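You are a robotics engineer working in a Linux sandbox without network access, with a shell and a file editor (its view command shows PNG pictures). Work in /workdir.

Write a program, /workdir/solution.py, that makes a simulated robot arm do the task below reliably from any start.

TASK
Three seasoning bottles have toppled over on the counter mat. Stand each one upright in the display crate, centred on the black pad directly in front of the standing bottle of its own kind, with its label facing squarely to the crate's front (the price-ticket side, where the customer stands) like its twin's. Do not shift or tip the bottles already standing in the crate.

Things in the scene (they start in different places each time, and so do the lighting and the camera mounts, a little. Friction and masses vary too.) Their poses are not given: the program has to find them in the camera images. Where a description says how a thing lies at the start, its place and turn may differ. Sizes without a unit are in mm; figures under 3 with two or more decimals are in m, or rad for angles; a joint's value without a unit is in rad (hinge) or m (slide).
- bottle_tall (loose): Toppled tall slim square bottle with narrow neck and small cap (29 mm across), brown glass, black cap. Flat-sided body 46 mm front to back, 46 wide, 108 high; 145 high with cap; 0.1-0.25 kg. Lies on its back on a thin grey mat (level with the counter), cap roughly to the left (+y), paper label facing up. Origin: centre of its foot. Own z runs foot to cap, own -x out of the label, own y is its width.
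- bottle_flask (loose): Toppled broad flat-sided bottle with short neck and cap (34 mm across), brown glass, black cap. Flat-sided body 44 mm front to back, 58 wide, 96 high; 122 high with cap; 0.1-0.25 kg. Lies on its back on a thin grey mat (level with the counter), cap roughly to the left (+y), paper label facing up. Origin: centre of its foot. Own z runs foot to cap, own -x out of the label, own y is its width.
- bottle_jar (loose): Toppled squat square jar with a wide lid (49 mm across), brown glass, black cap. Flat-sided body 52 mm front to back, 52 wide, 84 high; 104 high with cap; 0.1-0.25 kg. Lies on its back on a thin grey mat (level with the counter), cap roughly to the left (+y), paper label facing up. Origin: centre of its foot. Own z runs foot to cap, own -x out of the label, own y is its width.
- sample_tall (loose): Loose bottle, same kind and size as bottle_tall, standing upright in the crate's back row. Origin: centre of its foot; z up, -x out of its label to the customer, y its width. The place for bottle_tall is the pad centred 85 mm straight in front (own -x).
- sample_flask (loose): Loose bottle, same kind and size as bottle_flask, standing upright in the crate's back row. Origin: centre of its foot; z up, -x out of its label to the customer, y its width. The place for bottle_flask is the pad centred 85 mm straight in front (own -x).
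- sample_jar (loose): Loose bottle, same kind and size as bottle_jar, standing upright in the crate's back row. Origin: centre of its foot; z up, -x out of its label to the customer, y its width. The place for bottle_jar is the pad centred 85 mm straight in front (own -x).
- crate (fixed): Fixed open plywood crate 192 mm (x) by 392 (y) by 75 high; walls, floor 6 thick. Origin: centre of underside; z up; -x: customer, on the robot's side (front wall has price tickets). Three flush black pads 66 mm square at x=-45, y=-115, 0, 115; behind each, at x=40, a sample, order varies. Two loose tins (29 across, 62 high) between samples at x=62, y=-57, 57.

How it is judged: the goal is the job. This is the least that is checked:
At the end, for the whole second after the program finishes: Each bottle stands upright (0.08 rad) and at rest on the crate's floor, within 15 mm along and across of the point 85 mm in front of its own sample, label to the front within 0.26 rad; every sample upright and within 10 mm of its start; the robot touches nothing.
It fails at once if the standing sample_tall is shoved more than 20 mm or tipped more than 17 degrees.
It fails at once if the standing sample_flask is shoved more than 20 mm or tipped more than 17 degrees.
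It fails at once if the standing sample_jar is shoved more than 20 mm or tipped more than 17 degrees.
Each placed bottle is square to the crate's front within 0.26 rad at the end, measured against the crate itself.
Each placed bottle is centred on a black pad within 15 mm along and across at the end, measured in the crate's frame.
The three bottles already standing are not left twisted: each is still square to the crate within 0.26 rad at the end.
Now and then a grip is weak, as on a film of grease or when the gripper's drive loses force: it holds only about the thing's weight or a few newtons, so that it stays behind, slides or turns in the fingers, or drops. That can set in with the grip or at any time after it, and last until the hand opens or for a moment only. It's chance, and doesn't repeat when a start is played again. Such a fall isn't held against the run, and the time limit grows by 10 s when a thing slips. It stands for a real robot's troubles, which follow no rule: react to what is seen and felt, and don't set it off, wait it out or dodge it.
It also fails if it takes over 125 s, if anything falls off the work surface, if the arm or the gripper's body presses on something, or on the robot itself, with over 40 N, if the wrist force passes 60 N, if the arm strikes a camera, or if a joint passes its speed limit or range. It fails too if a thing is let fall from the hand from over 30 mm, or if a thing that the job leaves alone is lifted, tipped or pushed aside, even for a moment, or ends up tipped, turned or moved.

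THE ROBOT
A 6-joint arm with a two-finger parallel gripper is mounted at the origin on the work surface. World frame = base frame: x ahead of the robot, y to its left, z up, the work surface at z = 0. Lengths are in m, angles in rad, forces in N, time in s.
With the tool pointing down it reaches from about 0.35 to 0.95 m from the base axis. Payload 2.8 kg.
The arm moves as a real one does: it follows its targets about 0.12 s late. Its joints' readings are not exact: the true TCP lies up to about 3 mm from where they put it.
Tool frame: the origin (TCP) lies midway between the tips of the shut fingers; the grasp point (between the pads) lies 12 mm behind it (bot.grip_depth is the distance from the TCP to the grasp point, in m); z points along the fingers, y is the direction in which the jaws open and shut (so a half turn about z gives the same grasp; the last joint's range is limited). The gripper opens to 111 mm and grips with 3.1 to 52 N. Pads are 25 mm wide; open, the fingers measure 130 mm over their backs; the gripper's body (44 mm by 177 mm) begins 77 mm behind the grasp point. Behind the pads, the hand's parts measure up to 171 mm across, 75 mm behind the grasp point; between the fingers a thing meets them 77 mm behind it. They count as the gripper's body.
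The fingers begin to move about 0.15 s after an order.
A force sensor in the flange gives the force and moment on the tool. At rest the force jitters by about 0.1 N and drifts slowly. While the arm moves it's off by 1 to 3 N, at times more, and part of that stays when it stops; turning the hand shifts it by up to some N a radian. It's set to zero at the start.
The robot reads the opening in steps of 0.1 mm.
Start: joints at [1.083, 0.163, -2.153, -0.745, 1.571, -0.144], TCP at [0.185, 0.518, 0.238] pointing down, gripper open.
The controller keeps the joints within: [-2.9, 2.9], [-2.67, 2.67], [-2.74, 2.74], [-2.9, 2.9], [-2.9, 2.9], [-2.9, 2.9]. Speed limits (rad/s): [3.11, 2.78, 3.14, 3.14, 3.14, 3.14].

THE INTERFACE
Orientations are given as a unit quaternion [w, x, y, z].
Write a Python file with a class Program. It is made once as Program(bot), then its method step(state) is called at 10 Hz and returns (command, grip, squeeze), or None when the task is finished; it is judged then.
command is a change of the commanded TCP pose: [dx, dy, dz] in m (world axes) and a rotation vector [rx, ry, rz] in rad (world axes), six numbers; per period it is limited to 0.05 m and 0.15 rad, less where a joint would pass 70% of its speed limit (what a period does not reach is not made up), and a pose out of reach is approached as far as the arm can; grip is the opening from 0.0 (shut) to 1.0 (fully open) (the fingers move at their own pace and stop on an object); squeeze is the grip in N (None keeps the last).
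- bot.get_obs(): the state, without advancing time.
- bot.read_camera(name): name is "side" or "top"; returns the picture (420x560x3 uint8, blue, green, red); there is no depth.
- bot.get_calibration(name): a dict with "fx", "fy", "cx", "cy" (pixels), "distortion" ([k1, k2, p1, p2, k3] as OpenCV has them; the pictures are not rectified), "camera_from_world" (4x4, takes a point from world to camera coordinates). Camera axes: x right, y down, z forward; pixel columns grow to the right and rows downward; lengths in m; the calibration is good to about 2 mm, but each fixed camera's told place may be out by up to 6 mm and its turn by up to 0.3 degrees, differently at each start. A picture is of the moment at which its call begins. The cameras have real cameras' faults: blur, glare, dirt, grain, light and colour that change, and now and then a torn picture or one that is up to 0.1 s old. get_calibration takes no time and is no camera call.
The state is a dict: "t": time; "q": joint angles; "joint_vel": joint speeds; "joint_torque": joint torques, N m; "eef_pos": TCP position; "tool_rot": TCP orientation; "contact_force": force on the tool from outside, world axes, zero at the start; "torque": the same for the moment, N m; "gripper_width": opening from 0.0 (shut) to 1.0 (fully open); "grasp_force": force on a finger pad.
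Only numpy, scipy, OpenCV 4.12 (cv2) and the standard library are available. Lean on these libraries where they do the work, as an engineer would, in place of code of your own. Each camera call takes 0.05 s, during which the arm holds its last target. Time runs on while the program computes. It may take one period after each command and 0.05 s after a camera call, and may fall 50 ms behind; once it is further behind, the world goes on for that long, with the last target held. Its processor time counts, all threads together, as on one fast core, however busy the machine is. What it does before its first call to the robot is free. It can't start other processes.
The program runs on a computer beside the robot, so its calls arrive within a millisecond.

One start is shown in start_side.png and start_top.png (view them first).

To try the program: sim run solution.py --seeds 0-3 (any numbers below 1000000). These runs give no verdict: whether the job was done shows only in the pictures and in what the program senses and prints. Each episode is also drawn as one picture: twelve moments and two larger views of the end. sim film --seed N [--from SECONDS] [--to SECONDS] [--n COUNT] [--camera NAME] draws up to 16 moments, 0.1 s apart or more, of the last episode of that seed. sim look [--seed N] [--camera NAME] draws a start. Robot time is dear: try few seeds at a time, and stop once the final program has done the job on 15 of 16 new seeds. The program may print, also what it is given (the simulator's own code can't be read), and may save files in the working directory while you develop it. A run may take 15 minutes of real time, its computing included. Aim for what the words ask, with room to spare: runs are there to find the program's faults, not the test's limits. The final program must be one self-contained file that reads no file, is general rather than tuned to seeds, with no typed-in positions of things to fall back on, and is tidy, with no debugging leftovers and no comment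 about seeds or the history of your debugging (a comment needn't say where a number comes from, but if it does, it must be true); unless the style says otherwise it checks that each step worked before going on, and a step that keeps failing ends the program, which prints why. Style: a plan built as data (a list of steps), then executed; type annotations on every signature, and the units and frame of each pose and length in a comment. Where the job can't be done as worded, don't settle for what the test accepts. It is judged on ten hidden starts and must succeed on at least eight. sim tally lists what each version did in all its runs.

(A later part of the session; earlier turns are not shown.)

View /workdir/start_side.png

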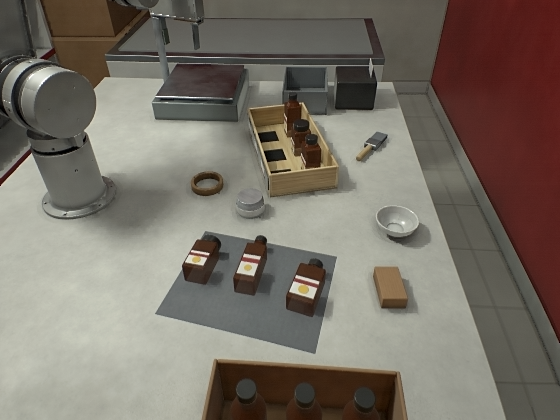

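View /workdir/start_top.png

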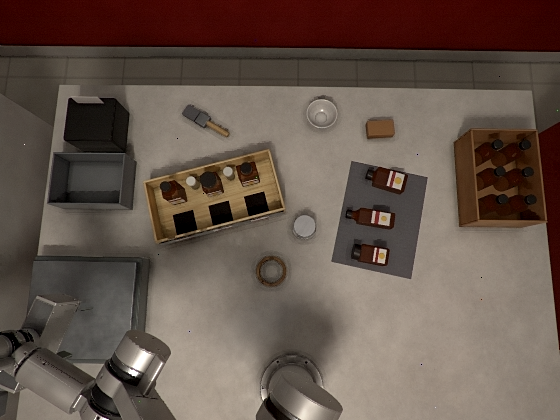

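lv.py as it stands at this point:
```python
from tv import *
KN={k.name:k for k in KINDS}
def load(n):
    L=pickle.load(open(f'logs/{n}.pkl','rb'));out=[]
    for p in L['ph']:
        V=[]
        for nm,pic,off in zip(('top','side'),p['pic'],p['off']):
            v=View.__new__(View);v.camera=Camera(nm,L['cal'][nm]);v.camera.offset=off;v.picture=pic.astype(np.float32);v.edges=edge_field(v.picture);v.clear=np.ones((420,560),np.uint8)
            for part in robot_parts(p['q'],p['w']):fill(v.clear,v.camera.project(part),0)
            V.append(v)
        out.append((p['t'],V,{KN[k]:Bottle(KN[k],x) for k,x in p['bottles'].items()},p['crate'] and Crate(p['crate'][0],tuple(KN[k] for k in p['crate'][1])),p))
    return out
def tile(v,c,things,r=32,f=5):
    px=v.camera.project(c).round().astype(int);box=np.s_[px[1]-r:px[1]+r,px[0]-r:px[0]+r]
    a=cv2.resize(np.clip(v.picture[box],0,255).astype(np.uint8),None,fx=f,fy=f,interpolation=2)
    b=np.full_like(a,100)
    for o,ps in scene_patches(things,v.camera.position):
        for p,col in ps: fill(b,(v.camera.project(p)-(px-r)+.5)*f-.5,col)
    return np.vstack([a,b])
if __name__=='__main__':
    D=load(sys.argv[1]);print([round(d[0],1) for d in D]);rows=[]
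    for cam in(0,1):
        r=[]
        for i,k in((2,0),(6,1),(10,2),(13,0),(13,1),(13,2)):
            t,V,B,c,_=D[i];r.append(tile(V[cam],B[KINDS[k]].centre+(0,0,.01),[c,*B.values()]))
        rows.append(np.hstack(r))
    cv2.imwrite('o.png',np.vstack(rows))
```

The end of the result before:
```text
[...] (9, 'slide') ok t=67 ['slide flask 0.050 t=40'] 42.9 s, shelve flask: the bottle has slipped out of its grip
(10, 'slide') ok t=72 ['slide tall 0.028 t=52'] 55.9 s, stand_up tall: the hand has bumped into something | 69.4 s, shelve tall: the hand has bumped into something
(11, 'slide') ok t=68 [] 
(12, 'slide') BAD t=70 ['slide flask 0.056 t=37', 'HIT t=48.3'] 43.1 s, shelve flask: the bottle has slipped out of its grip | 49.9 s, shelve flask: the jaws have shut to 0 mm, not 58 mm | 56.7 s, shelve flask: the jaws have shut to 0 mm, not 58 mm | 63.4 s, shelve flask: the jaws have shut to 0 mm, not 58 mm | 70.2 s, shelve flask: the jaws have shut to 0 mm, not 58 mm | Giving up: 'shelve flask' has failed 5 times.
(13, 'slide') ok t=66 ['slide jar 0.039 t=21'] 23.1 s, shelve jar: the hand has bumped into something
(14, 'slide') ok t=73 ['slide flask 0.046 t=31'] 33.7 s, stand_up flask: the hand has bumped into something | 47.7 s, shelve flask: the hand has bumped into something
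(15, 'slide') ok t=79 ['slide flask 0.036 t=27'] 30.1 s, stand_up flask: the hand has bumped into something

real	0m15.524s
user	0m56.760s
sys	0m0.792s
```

```bash
cd /workdir; rm logs/*; sim run dev.py --seeds 2-7 | grep -v drawn;  grep -H -e inhand -e found -e UNSURE -e 'touch F' logs/*.txt | cut -c1-190
```

```text
seed 2: ran (69.43 s, 2.62 s of it while the program computed)
  peaks (forces smoothed over 0.04 s; joint_speed as a share of its limit): {'wrist_N': 25.54, 'joint_speed': 0.54}
  printed:
    log logs/38630
    All three bottles stand on their pads.
    jar [-2.56  1.68  0.05]  | flask [0.92 1.88 0.01]  | tall [-2.79  1.52 -0.  ] 
seed 3: ran (68.78 s, 2.67 s of it while the program computed)
  peaks (forces smoothed over 0.04 s; joint_speed as a share of its limit): {'wrist_N': 29.7, 'joint_speed': 0.54}
  printed:
    log logs/74253
    All three bottles stand on their pads.
    jar [ 0.24 -0.93  0.  ]  | flask [ 0.49 -0.15 -0.  ]  | tall [-0.15 -1.78 -0.03] 
seed 4: ran (76.06 s, 6.16 s of it while the program computed)
  peaks (forces smoothed over 0.04 s; joint_speed as a share of its limit): {'wrist_N': 33.16, 'joint_speed': 0.54}
  printed:
    log logs/63349
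    67.1 s, inspect: the bottle cannot be gripped and moved without hitting something
    68.3 s, inspect: the bottle cannot be gripped and moved without hitting something
    70.8 s, inspect: the bottle cannot be gripped and moved without hitting something
    73.1 s, inspect: the bottle cannot be gripped and moved without hitting something
    74.2 s, inspect: the bottle cannot be gripped and moved without hitting something
    Giving up: 'inspect' has failed 5 times.
    jar [-3.96 -2.45 -0.31]  | flask [ 1.32 -1.22 -0.05]  | tall [-1.61 -0.35  0.  ] 
seed 5: ran (66.72 s, 2.92 s of it while the program computed)
  peaks (forces smoothed over 0.04 s; joint_speed as a share of its limit): {'wrist_N': 31.19, 'joint_speed': 0.54}
  printed:
    log logs/44135
    All three bottles stand on their pads.
    jar [ 3.29  1.62 -0.01]  | flask [-2.24  0.59 -0.03]  | tall [ 1.14  1.69 -0.02] 
seed 6: ran (69.76 s, 2.16 s of it while the program computed)
  peaks (forces smoothed over 0.04 s; joint_speed as a share of its limit): {'wrist_N': 27.61, 'joint_speed': 0.54}
  printed:
    log logs/56214
    All three bottles stand on their pads.
    jar [-0.52 -3.64  0.01]  | flask [-0.06 -2.38 -0.01]  | tall [-2.55  1.04  0.01] 
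seed 7: ran (68.65 s, 2.75 s of it while the program computed)
  peaks (forces smoothed over 0.04 s; joint_speed as a share of its limit): {'wrist_N': 26.59, 'joint_speed': 0.52}
  printed:
    log logs/21161
    All three bottles stand on their pads.
    jar [-1.7  -2.83 -0.05]  | flask [-0.12 -0.5  -0.  ]  | tall [-0.83 -0.81 -0.03] 
6 run
logs/21161.txt:8.8 inhand None [(0.78, [1.2, 0.2], 0.87), (0.59, [-2.1, -1.1], 0.23)] 0.07
logs/21161.txt:17.7 inhand None [(0.85, [-0.3, -0.4], 0.46)] 0.06
logs/21161.txt:28.8 inhand None [(0.72, [2.0, -0.5], 0.71), (0.0, [0.0, 0.0], 0.0)] 0.05
logs/21161.txt:39.6 inhand None [(0.86, [-1.0, 0.3], 0.47)] 0.07
logs/21161.txt:50.6 inhand None [(0.71, [1.0, -0.3], 0.72), (0.77, [-0.9, 0.2], 0.28)] 0.06
logs/21161.txt:61.4 inhand None [(0.82, [-0.6, 0.4], 0.6)] 0.06
logs/38630.txt:8.5 inhand None [(0.63, [1.3, -2.7], 0.71), (0.7, [1.7, -0.3], 0.29)] 0.07
logs/38630.txt:17.3 inhand None [(0.8, [-1.9, -0.5], 0.48)] 0.07
logs/38630.txt:28.4 inhand None [(0.71, [0.2, -0.1], 0.82), (0.57, [0.8, 0.8], 0.38)] 0.08
logs/38630.txt:39.4 inhand None [(0.84, [-0.9, 0.3], 0.47)] 0.07
logs/38630.txt:50.9 inhand None [(0.71, [1.7, 0.0], 0.67), (0.53, [-0.1, 0.2], 0.27)] 0.07
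logs/38630.txt:61.6 inhand None [(0.89, [-1.2, 0.3], 0.57)] 0.05
logs/44135.txt:8.8 inhand None [(0.69, [1.1, -0.1], 0.77), (0.0, [0.0, 0.0], 0.0)] 0.04
logs/44135.txt:18.5 inhand None [(0.68, [-0.2, -0.9], 0.53)] 0.07
logs/44135.txt:30.0 inhand None [(0.65, [1.6, -0.1], 0.76), (0.0, [0.0, 0.0], 0.0)] 0.04
logs/44135.txt:38.8 inhand None [(0.87, [-2.1, -0.9], 0.47)] 0.07
logs/44135.txt:50.1 inhand None [(0.65, [-0.1, -0.2], 0.84), (0.0, [0.0, 0.0], 0.0)] 0.05
logs/44135.txt:59.2 inhand None [(0.85, [-0.4, 0.7], 0.59)] 0.07
logs/56214.txt:8.2 inhand None [(0.75, [1.6, -0.4], 0.64), (0.68, [0.2, -2.0], 0.23)] 0.06
logs/56214.txt:18.6 inhand None [(0.8, [0.4, 0.8], 0.51)] 0.07
logs/56214.txt:29.4 inhand None [(0.73, [1.5, 0.4], 0.87), (0.67, [0.0, -0.3], 0.39)] 0.05
logs/56214.txt:40.4 inhand None [(0.84, [0.0, 2.5], 0.48)] 0.07
logs/56214.txt:51.4 inhand None [(0.74, [1.4, -0.2], 0.7), (0.73, [-0.7, -0.2], 0.41)] 0.06
logs/56214.txt:61.9 inhand None [(0.86, [-0.8, 1.1], 0.59)] 0.08
logs/63349.txt:8.5 inhand None [(0.83, [2.1, 1.3], 0.71), (0.0, [0.0, 0.0], 0.0)] 0.04
logs/63349.txt:19.5 inhand None [(0.74, [-0.5, -1.4], 0.49)] 0.06
logs/63349.txt:30.8 inhand None [(0.75, [0.4, 0.1], 0.81), (0.43, [-0.2, 1.1], 0.36)] 0.07
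logs/63349.txt:40.1 inhand None [(0.81, [-0.6, -1.3], 0.48)] 0.05
logs/63349.txt:52.0 inhand None [(0.74, [-0.9, 0.2], 0.85), (0.55, [0.2, 0.9], 0.42)] 0.07
logs/63349.txt:60.3 inhand None [(0.89, [-1.0, -0.8], 0.56)] 0.06
logs/74253.txt:8.4 inhand None [(0.78, [3.2, -1.0], 0.76), (0.73, [0.6, -0.0], 0.34)] 0.05
logs/74253.txt:17.4 inhand None [(0.68, [0.4, 0.4], 0.5)] 0.07
logs/74253.txt:28.5 inhand None [(0.72, [1.6, -0.3], 0.72), (0.62, [0.1, 0.3], 0.33)] 0.08
logs/74253.txt:39.4 inhand None [(0.74, [-0.4, 0.4], 0.48)] 0.06
logs/74253.txt:50.5 inhand None [(0.67, [0.4, -0.1], 0.8), (0.6, [0.5, 0.1], 0.43)] 0.08
logs/74253.txt:61.3 inhand None [(0.84, [0.2, 2.0], 0.59)] 0.06
```

```bash
cd /workdir; export OMP_NUM_THREADS=1; cut -c1-200 logs/63349.txt; cat > gl.py <<'E'
import pickle,glob,numpy as np
for f in sorted(glob.glob('logs/*.pkl')):
    L=pickle.load(open(f,'rb'));S=L['states']
    bad=[(round(s['t'],1),round(s['grasp_force'],1),round(s['gripper_width']*111,1)) for s in S if s['hold'] and (abs(s['grasp_force']-22)>3 or abs(s['gripper_width']*.111-s['hold'])>.0005)]
    print(f,len(bad),bad[:30])
E
python3 gl.py; cat > t2.py <<'E'
from lv import *
D=load('63349');r=[]
for i in (4,8,12,13):
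    t,V,B,c,_=D[i];b=Bottle(KINDS[0],c.place_for(KINDS[0]));o=[c]+[x for k,x in B.items() if k!=KINDS[0]]
    r.append(np.hstack([tile(v,b.centre,[b,*o],r=28,f=4) for v in V]))
    for v in V:print(t,v.camera.name,[round(match(v,Bottle(b.kind,b.pose@turn('z',a)),o,3).score,2) for a in np.arange(-.45,.46,.09)],match(v,b,o,3).share)
cv2.imwrite('o.png',np.hstack(r))
E
python3 t2.py
```

View /workdir/o.png

```text
0.1 transfer jar [ 0.617 -0.301  0.026] [ 0.617 -0.301  0.042] slant 0.7
8.5 inhand None [(0.83, [2.1, 1.3], 0.71), (0.0, [0.0, 0.0], 0.0)] 0.04
10.2 touch True 9.4 [-4.3, -4.8, -5.3, -5.1, -4.9, -5.6, 24.1, 26.4]
13.0 trim [[0.9, 1.8], [-1.5, 1.3]] crate moved [5.5 4. ]
13.0 confirm jar [(0.81, [-0.1, 0.5], 1.0), (0.63, [-0.4, 0.3], 1.0)] moved [-1.53 -0.35  0.04]   
13.0 transfer jar [ 0.615 -0.301  0.042] [0.593 0.204 0.048] slant 0.0
19.5 inhand None [(0.74, [-0.5, -1.4], 0.49)] 0.06
22.4 touch True 8.4 [-1.1, -0.9, -1.2, -1.5, -1.8, -1.6, 2.8, 2.6]
24.5 trim [[0.9, 1.9], [-1.7, 1.3]] crate moved [-0.1 -0.1]
24.5 confirm jar [(0.61, [0.1, 0.1], 1.0), (0.49, [-0.2, -0.0], 1.0)] moved [-0.42 -0.49 -0.01] PAD [-0.36 -0.37 -0.01] 
24.5 transfer flask [ 0.506 -0.292  0.022] [ 0.506 -0.291  0.048] slant 0.7
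30.8 inhand None [(0.75, [0.4, 0.1], 0.81), (0.43, [-0.2, 1.1], 0.36)] 0.07
32.2 touch True 3.8 [-4.6, -4.6, -4.7, -4.9, -4.8, -4.8, 25.6, 23.8]
33.7 trim [[0.9, 1.9], [-1.6, 1.3]] crate moved [-0.1 -0.1]
33.7 confirm flask [(0.69, [-0.1, 0.1], 1.0), (0.71, [0.2, 0.0], 1.0)] moved [ 0.16  0.08 -0.01]   
33.7 transfer flask [ 0.506 -0.291  0.048] [0.581 0.318 0.054] slant 0.0
40.1 inhand None [(0.81, [-0.6, -1.3], 0.48)] 0.05
43.0 touch True 7.7 [-0.8, -0.9, -1.1, -1.1, -1.2, -1.1, 18.6, 22.5]
45.1 trim [[1.1, 1.6], [-1.5, 1.0]] crate moved [-0.5  0.1]
45.1 confirm flask [(0.66, [0.3, -0.4], 1.0), (0.53, [-0.0, -0.4], 0.57)] moved [ 1.33 -0.74 -0.02] PAD [ 1.75 -1.04 -0.02] 
45.1 transfer tall [ 0.383 -0.264  0.023] [ 0.383 -0.264  0.054] slant 0.7
52.0 inhand None [(0.74, [-0.9, 0.2], 0.85), (0.55, [0.2, 0.9], 0.42)] 0.07
53.3 touch True 3.4 [-4.7, -4.5, -3.6, -4.3, -4.8, -4.7, 14.1, 23.4]
54.7 trim [[0.6, 1.8], [-1.5, 0.9]] crate moved [ 0.3 -1.4]
54.7 confirm tall [(0.62, [-0.7, 0.3], 1.0), (0.68, [0.0, -0.2], 1.0)] moved [-0.42  1.21 -0.02]   
54.7 transfer tall [ 0.383 -0.262  0.054] [0.604 0.088 0.06 ] slant 0.0
60.3 inhand None [(0.89, [-1.0, -0.8], 0.56)] 0.06
63.2 touch True 7.9 [-1.1, -1.1, -1.0, -0.6, -1.5, -1.2, 10.8, 18.3]
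65.2 trim [[0.6, 1.8], [-1.9, 0.8]] crate moved [0.5 0.1]
65.2 confirm tall [(0.68, [0.1, -0.0], 1.0), (0.53, [-0.4, -0.1], 0.56)] moved [-0.23 -0.2   0.01] PAD [-0.78 -0.25  0.01] 
67.1 confirm jar [(0.58, [0.2, -0.0], 1.0), (0.49, [-0.3, -0.2], 0.47)] moved [-2.66 -3.1  -0.25] PAD [-3.34 -2.14 -0.27] 
67.1 confirm flask [(0.67, [0.0, -0.0], 1.0), (0.56, [-0.5, -0.7], 0.55)] moved [-0.23 -0.02 -0.02] PAD [ 1.48 -1.32 -0.04] 
67.1 confirm tall [(0.58, [0.0, -0.0], 1.0), (0.53, [-0.7, -0.2], 0.82)] moved [-0.84  0.18  0.  ] PAD [-1.6   0.01  0.01] 
67.8 confirm jar [(0.6, [0.1, -0.1], 0.98), (0.53, [-0.5, -0.2], 0.49)] moved [-0.37 -0.55 -0.07] PAD [-3.77 -2.65 -0.33] 
67.8 confirm flask [(0.68, [0.0, -0.0], 1.0), (0.55, [-0.5, -0.9], 0.55)] moved [-0.05  0.04 -0.  ] PAD [ 1.44 -1.27 -0.05] 
67.8 confirm tall [(0.58, [0.1, -0.2], 1.0), (0.53, [-0.4, -0.1], 0.82)] moved [-0.   -0.21 -0.01] PAD [-1.62 -0.2   0.01] 
68.3 confirm jar [(0.61, [-0.0, 0.0], 0.98), (0.54, [-0.5, -0.3], 0.5)] moved [-0.45  0.16 -0.02] PAD [-4.2  -2.45 -0.35] 
68.3 confirm flask [(0.67, [0.0, -0.1], 1.0), (0.56, [-0.5, -0.7], 0.55)] moved [-0.08  0.19  0.  ] PAD [ 1.38 -1.08 -0.04] 
68.3 confirm tall [(0.61, [0.1, -0.2], 1.0), (0.53, [-0.3, -0.1], 0.82)] moved [ 0.08 -0.21  0.  ] PAD [-1.57 -0.41  0.01] 
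70.2 confirm jar [(0.6, [0.1, -0.1], 0.97), (0.55, [-0.3, -0.4], 0.51)] moved [ 0.19 -0.27  0.01] PAD [-4.03 -2.74 -0.34] 
70.2 confirm flask [(0.67, [0.1, -0.1], 1.0), (0.59, [-0.3, -0.8], 0.55)] moved [ 0.09 -0.15  0.  ] PAD [ 1.45 -1.24 -0.04] 
70.2 confirm tall [(0.58, [-0.0, -0.1], 1.0), (0.52, [-0.4, -0.2], 0.82)] moved [-0.1   0.15 -0.01] PAD [-1.66 -0.25 -0.01] 
70.8 confirm jar [(0.61, [-0.0, -0.1], 0.98), (0.54, [-0.3, -0.4], 0.5)] moved [0.07 0.18 0.02] PAD [-3.94 -2.57 -0.32] 
70.8 confirm flask [(0.69, [-0.0, -0.0], 1.0), (0.6, [-0.4, -1.1], 0.55)] moved [-0.04  0.2  -0.01] PAD [ 1.44 -1.04 -0.05] 
70.8 confirm tall [(0.61, [0.1, -0.2], 1.0), (0.53, [-0.3, -0.1], 0.82)] moved [ 0.09 -0.21  0.02] PAD [-1.59 -0.46  0.01] 
72.5 confirm jar [(0.59, [0.1, -0.1], 0.98), (0.54, [-0.5, -0.3], 0.5)] moved [-0.05 -0.26 -0.01] PAD [-4.01 -2.82 -0.33] 
72.5 confirm flask [(0.67, [0.2, -0.1], 1.0), (0.57, [-0.4, -0.7], 0.56)] moved [-0.02 -0.37  0.01] PAD [ 1.38 -1.4  -0.04] 
72.5 confirm tall [(0.58, [-0.0, -0.2], 1.0), (0.54, [-0.4, -0.1], 0.82)] moved [-0.2   0.16 -0.01] PAD [-1.78 -0.29  0.01] 
73.1 confirm jar [(0.61, [-0.0, -0.0], 0.98), (0.55, [-0.4, -0.3], 0.5)] moved [-0.08  0.18  0.01] PAD [-4.07 -2.63 -0.33] 
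73.1 confirm flask [(0.68, [0.0, -0.1], 1.0), (0.57, [-0.4, -0.8], 0.55)] moved [-0.02  0.12 -0.02] PAD [ 1.37 -1.27 -0.06] 
73.1 confirm tall [(0.6, [0.0, -0.2], 1.0), (0.54, [-0.3, -0.1], 0.82)] moved [0.06 0.01 0.  ] PAD [-1.72 -0.29  0.01] 
73.7 confirm jar [(0.59, [0.1, -0.1], 0.98), (0.54, [-0.4, -0.4], 0.5)] moved [ 0.21 -0.09  0.01] PAD [-3.88 -2.75 -0.32] 
73.7 confirm flask [(0.67, [0.1, -0.1], 1.0), (0.55, [-0.3, -0.8], 0.56)] moved [ 0.05 -0.19  0.03] PAD [ 1.4  -1.46 -0.03] 
73.7 confirm tall [(0.58, [0.0, -0.2], 1.0), (0.53, [-0.3, -0.1], 0.82)] moved [ 0.01  0.05 -0.  ] PAD [-1.71 -0.24  0.01] 
74.2 confirm jar [(0.62, [-0.0, -0.0], 0.98), (0.54, [-0.5, -0.5], 0.5)] moved [-0.11  0.29  0.01] PAD [-3.96 -2.45 -0.31] 
74.2 confirm flask [(0.67, [-0.0, -0.0], 1.0), (0.58, [-0.4, -0.8], 0.55)] moved [-0.11  0.24 -0.02] PAD [ 1.32 -1.22 -0.05] 
74.2 confirm tall [(0.61, [0.1, -0.2], 1.0), (0.55, [-0.3, -0.1], 0.82)] moved [ 0.1 -0.1 -0. ] PAD [-1.61 -0.35  0.  ] 
logs/21161.pkl 0 []
logs/38630.pkl 0 []
logs/44135.pkl 0 []
logs/56214.pkl 2 [(6.8, 14.9, 52.0), (38.8, 13.1, 57.9)]
logs/63349.pkl 0 []
logs/74253.pkl 0 []
24.4917 top [0.56, 0.58, 0.56, 0.6, 0.62, 0.61, 0.58, 0.55, 0.51, 0.48, 0.46] 1.0
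24.4917 side [0.5, 0.49, 0.49, 0.49, 0.48, 0.48, 0.49, 0.5, 0.49, 0.46, 0.44] 1.0
45.1167 top [0.55, 0.55, 0.58, 0.6, 0.6, 0.59, 0.58, 0.54, 0.5, 0.46, 0.44] 1.0
45.1167 side [0.48, 0.48, 0.48, 0.48, 0.49, 0.51, 0.5, 0.49, 0.46, 0.43, 0.41] 1.0
65.2 top [0.57, 0.59, 0.61, 0.63, 0.64, 0.61, 0.6, 0.56, 0.53, 0.5, 0.48] 1.0
65.2 side [0.46, 0.45, 0.44, 0.41, 0.42, 0.37, 0.39, 0.4, 0.39, 0.36, 0.37] 0.23941605839416058
67.1333 top [0.55, 0.56, 0.55, 0.58, 0.6, 0.59, 0.57, 0.53, 0.49, 0.46, 0.46] 0.9979166666666667
67.1333 side [0.51, 0.5, 0.51, 0.49, 0.5, 0.48, 0.47, 0.46, 0.44, 0.44, 0.43] 0.45942028985507244
```

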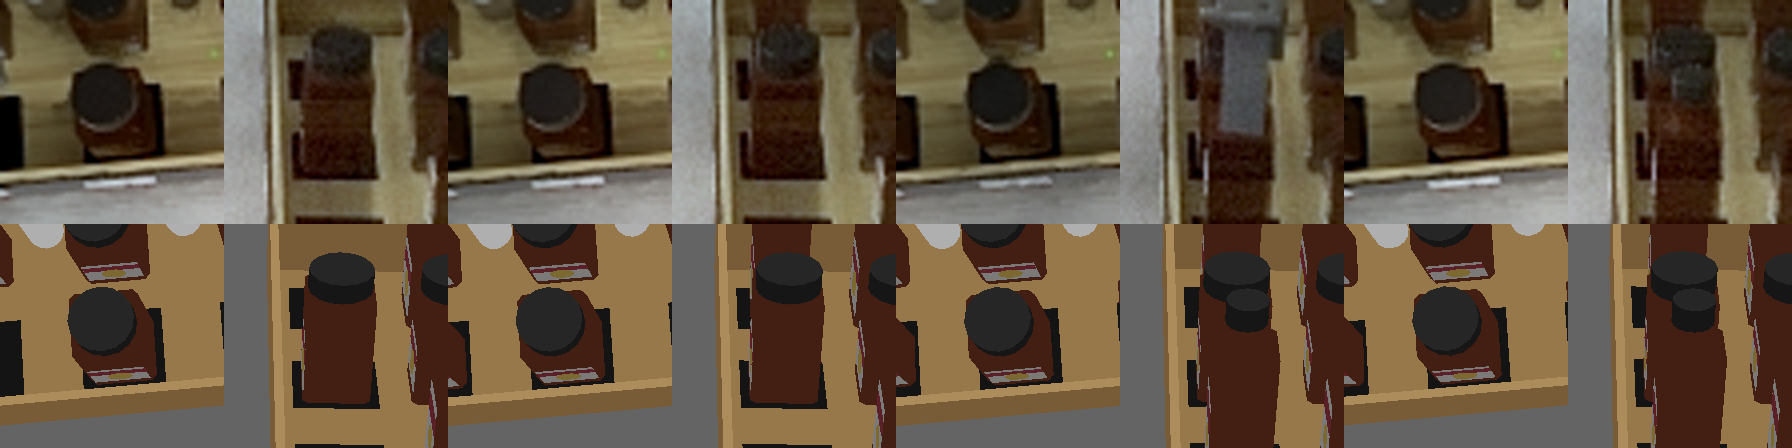

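```bash
cd /workdir; export OMP_NUM_THREADS=1; cat > t2.py <<'E'
from lv import *
from multiprocessing import Pool
def go(n):
    D=load(n);out=[]
    for i in (2,6,10,4,8,12,13):
        t,V,B,c,_=D[i]
        for k in (KINDS if i==13 else [KINDS[(i-1)//4]]):
            b=B[k];o=[c]+[x for q,x in B.items() if q!=k]
            if c.holds(b.centre):b=Bottle(k,c.place_for(k))
            s=lambda a,d=0:align(V,Bottle(k,b.pose@shift(y=d)@turn('z',a)),o).score
            s0=s(0);out.append((n,'crate' if c.holds(b.centre) else 'mat',k.name,round(s0,2),'rolls',[round(s(a)-s0,2) for a in(1.57,3.14,-1.57)],'yaw',[round(s(a)-s0,2) for a in(-.5,-.25,.25,.5)],'absent',round(s(0,.057),2)))
    return out
R=sum(Pool(4).map(go,[f[5:-4] for f in glob.glob('logs/*.pkl')]),[])
for r in sorted(R,key=lambda r:r[1:3]):print(*r)
E
python3 t2.py
```

```text
63349 crate flask 0.62 rolls [-0.22, -0.04, -0.18] yaw [-0.12, -0.08, -0.12, -0.22] absent 0.32
63349 crate flask 0.59 rolls [-0.22, -0.03, -0.17] yaw [-0.11, -0.04, -0.11, -0.2] absent 0.33
38630 crate flask 0.58 rolls [-0.29, -0.05, -0.19] yaw [-0.16, -0.09, -0.1, -0.21] absent 0.29
38630 crate flask 0.57 rolls [-0.19, -0.03, -0.18] yaw [-0.14, -0.07, -0.06, -0.14] absent 0.24
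44135 crate flask 0.64 rolls [-0.28, -0.09, -0.23] yaw [-0.16, -0.07, -0.13, -0.24] absent 0.31
44135 crate flask 0.67 rolls [-0.26, -0.05, -0.21] yaw [-0.12, -0.05, -0.1, -0.18] absent 0.24
21161 crate flask 0.69 rolls [-0.28, -0.06, -0.26] yaw [-0.21, -0.1, -0.11, -0.21] absent 0.31
21161 crate flask 0.7 rolls [-0.28, -0.06, -0.25] yaw [-0.21, -0.11, -0.1, -0.21] absent 0.29
74253 crate flask 0.67 rolls [-0.26, -0.09, -0.24] yaw [-0.22, -0.13, -0.11, -0.22] absent 0.27
74253 crate flask 0.68 rolls [-0.24, -0.1, -0.23] yaw [-0.21, -0.12, -0.1, -0.21] absent 0.28
56214 crate flask 0.64 rolls [-0.29, -0.07, -0.19] yaw [-0.16, -0.1, -0.1, -0.21] absent 0.35
56214 crate flask 0.61 rolls [-0.22, -0.06, -0.17] yaw [-0.15, -0.08, -0.09, -0.16] absent 0.26
63349 crate jar 0.54 rolls [-0.09, 0.01, 0.01] yaw [-0.02, -0.01, -0.04, -0.1] absent 0.25
63349 crate jar 0.55 rolls [-0.03, 0.01, 0.01] yaw [-0.03, -0.01, -0.07, -0.11] absent 0.2
38630 crate jar 0.59 rolls [-0.09, -0.02, -0.02] yaw [-0.15, -0.07, -0.06, -0.15] absent 0.3
38630 crate jar 0.58 rolls [-0.07, -0.01, -0.01] yaw [-0.13, -0.05, -0.06, -0.14] absent 0.21
44135 crate jar 0.58 rolls [-0.16, -0.08, -0.08] yaw [-0.11, -0.08, -0.09, -0.18] absent 0.29
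44135 crate jar 0.53 rolls [-0.07, -0.09, -0.09] yaw [-0.12, -0.07, -0.09, -0.15] absent 0.2
21161 crate jar 0.61 rolls [-0.09, -0.03, -0.03] yaw [-0.09, -0.03, -0.09, -0.14] absent 0.22
21161 crate jar 0.63 rolls [-0.1, -0.04, -0.04] yaw [-0.11, -0.04, -0.1, -0.16] absent 0.21
74253 crate jar 0.65 rolls [-0.11, -0.07, -0.07] yaw [-0.14, -0.07, -0.11, -0.19] absent 0.31
74253 crate jar 0.69 rolls [-0.08, -0.04, -0.04] yaw [-0.16, -0.08, -0.09, -0.19] absent 0.26
56214 crate jar 0.59 rolls [-0.1, -0.01, -0.01] yaw [-0.06, -0.02, -0.06, -0.12] absent 0.27
56214 crate jar 0.63 rolls [-0.12, -0.02, -0.02] yaw [-0.08, -0.04, -0.05, -0.14] absent 0.24
63349 crate tall 0.63 rolls [-0.16, -0.1, -0.1] yaw [-0.16, -0.1, -0.12, -0.23] absent 0.29
63349 crate tall 0.56 rolls [-0.21, -0.09, -0.09] yaw [-0.13, -0.09, -0.1, -0.2] absent 0.29
38630 crate tall 0.57 rolls [-0.09, -0.04, -0.03] yaw [-0.08, -0.04, -0.07, -0.15] absent 0.3
38630 crate tall 0.56 rolls [-0.07, -0.02, -0.02] yaw [-0.09, -0.04, -0.07, -0.14] absent 0.29
44135 crate tall 0.58 rolls [-0.17, -0.08, -0.08] yaw [-0.09, -0.06, -0.08, -0.16] absent 0.24
44135 crate tall 0.6 rolls [-0.16, -0.07, -0.07] yaw [-0.08, -0.06, -0.08, -0.15] absent 0.22
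21161 crate tall 0.64 rolls [-0.13, -0.06, -0.06] yaw [-0.14, -0.06, -0.1, -0.18] absent 0.31
21161 crate tall 0.64 rolls [-0.13, -0.06, -0.06] yaw [-0.14, -0.06, -0.09, -0.17] absent 0.32
74253 crate tall 0.65 rolls [-0.17, -0.09, -0.09] yaw [-0.15, -0.08, -0.12, -0.21] absent 0.28
74253 crate tall 0.66 rolls [-0.18, -0.09, -0.09] yaw [-0.16, -0.07, -0.12, -0.21] absent 0.28
56214 crate tall 0.65 rolls [-0.15, -0.08, -0.08] yaw [-0.14, -0.07, -0.1, -0.19] absent 0.32
56214 crate tall 0.65 rolls [-0.14, -0.09, -0.09] yaw [-0.15, -0.08, -0.09, -0.17] absent 0.29
63349 mat flask 0.7 rolls [-0.32, -0.06, -0.35] yaw [-0.28, -0.14, -0.18, -0.3] absent 0.2
38630 mat flask 0.7 rolls [-0.33, -0.07, -0.28] yaw [-0.27, -0.14, -0.13, -0.3] absent 0.15
44135 mat flask 0.62 rolls [-0.23, -0.03, -0.25] yaw [-0.25, -0.13, -0.1, -0.21] absent 0.14
21161 mat flask 0.68 rolls [-0.29, -0.07, -0.32] yaw [-0.31, -0.14, -0.12, -0.28] absent 0.18
74253 mat flask 0.66 rolls [-0.28, -0.04, -0.32] yaw [-0.3, -0.15, -0.13, -0.28] absent 0.17
56214 mat flask 0.69 rolls [-0.3, -0.02, -0.3] yaw [-0.21, -0.11, -0.12, -0.24] absent 0.16
63349 mat jar 0.75 rolls [-0.06, -0.09, -0.11] yaw [-0.3, -0.16, -0.15, -0.31] absent 0.18
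38630 mat jar 0.72 rolls [-0.04, -0.07, -0.09] yaw [-0.27, -0.15, -0.1, -0.26] absent 0.18
44135 mat jar 0.7 rolls [-0.03, -0.08, -0.07] yaw [-0.25, -0.1, -0.14, -0.25] absent 0.1
21161 mat jar 0.64 rolls [-0.06, -0.03, -0.06] yaw [-0.28, -0.14, -0.14, -0.31] absent 0.13
74253 mat jar 0.76 rolls [-0.06, -0.07, -0.08] yaw [-0.27, -0.15, -0.15, -0.27] absent 0.13
56214 mat jar 0.72 rolls [-0.07, -0.04, -0.11] yaw [-0.31, -0.14, -0.11, -0.28] absent 0.13
63349 mat tall 0.63 rolls [-0.11, -0.01, -0.04] yaw [-0.17, -0.07, -0.11, -0.21] absent 0.08
38630 mat tall 0.73 rolls [-0.12, -0.11, -0.27] yaw [-0.29, -0.12, -0.1, -0.26] absent 0.07
44135 mat tall 0.6 rolls [-0.05, -0.0, -0.06] yaw [-0.2, -0.1, -0.1, -0.22] absent 0.03
21161 mat tall 0.71 rolls [-0.1, -0.04, -0.14] yaw [-0.26, -0.12, -0.08, -0.25] absent 0.1
74253 mat tall 0.67 rolls [-0.13, -0.02, -0.08] yaw [-0.2, -0.1, -0.11, -0.26] absent 0.15
56214 mat tall 0.74 rolls [-0.12, -0.05, -0.14] yaw [-0.24, -0.11, -0.12, -0.24] absent 0.14
```

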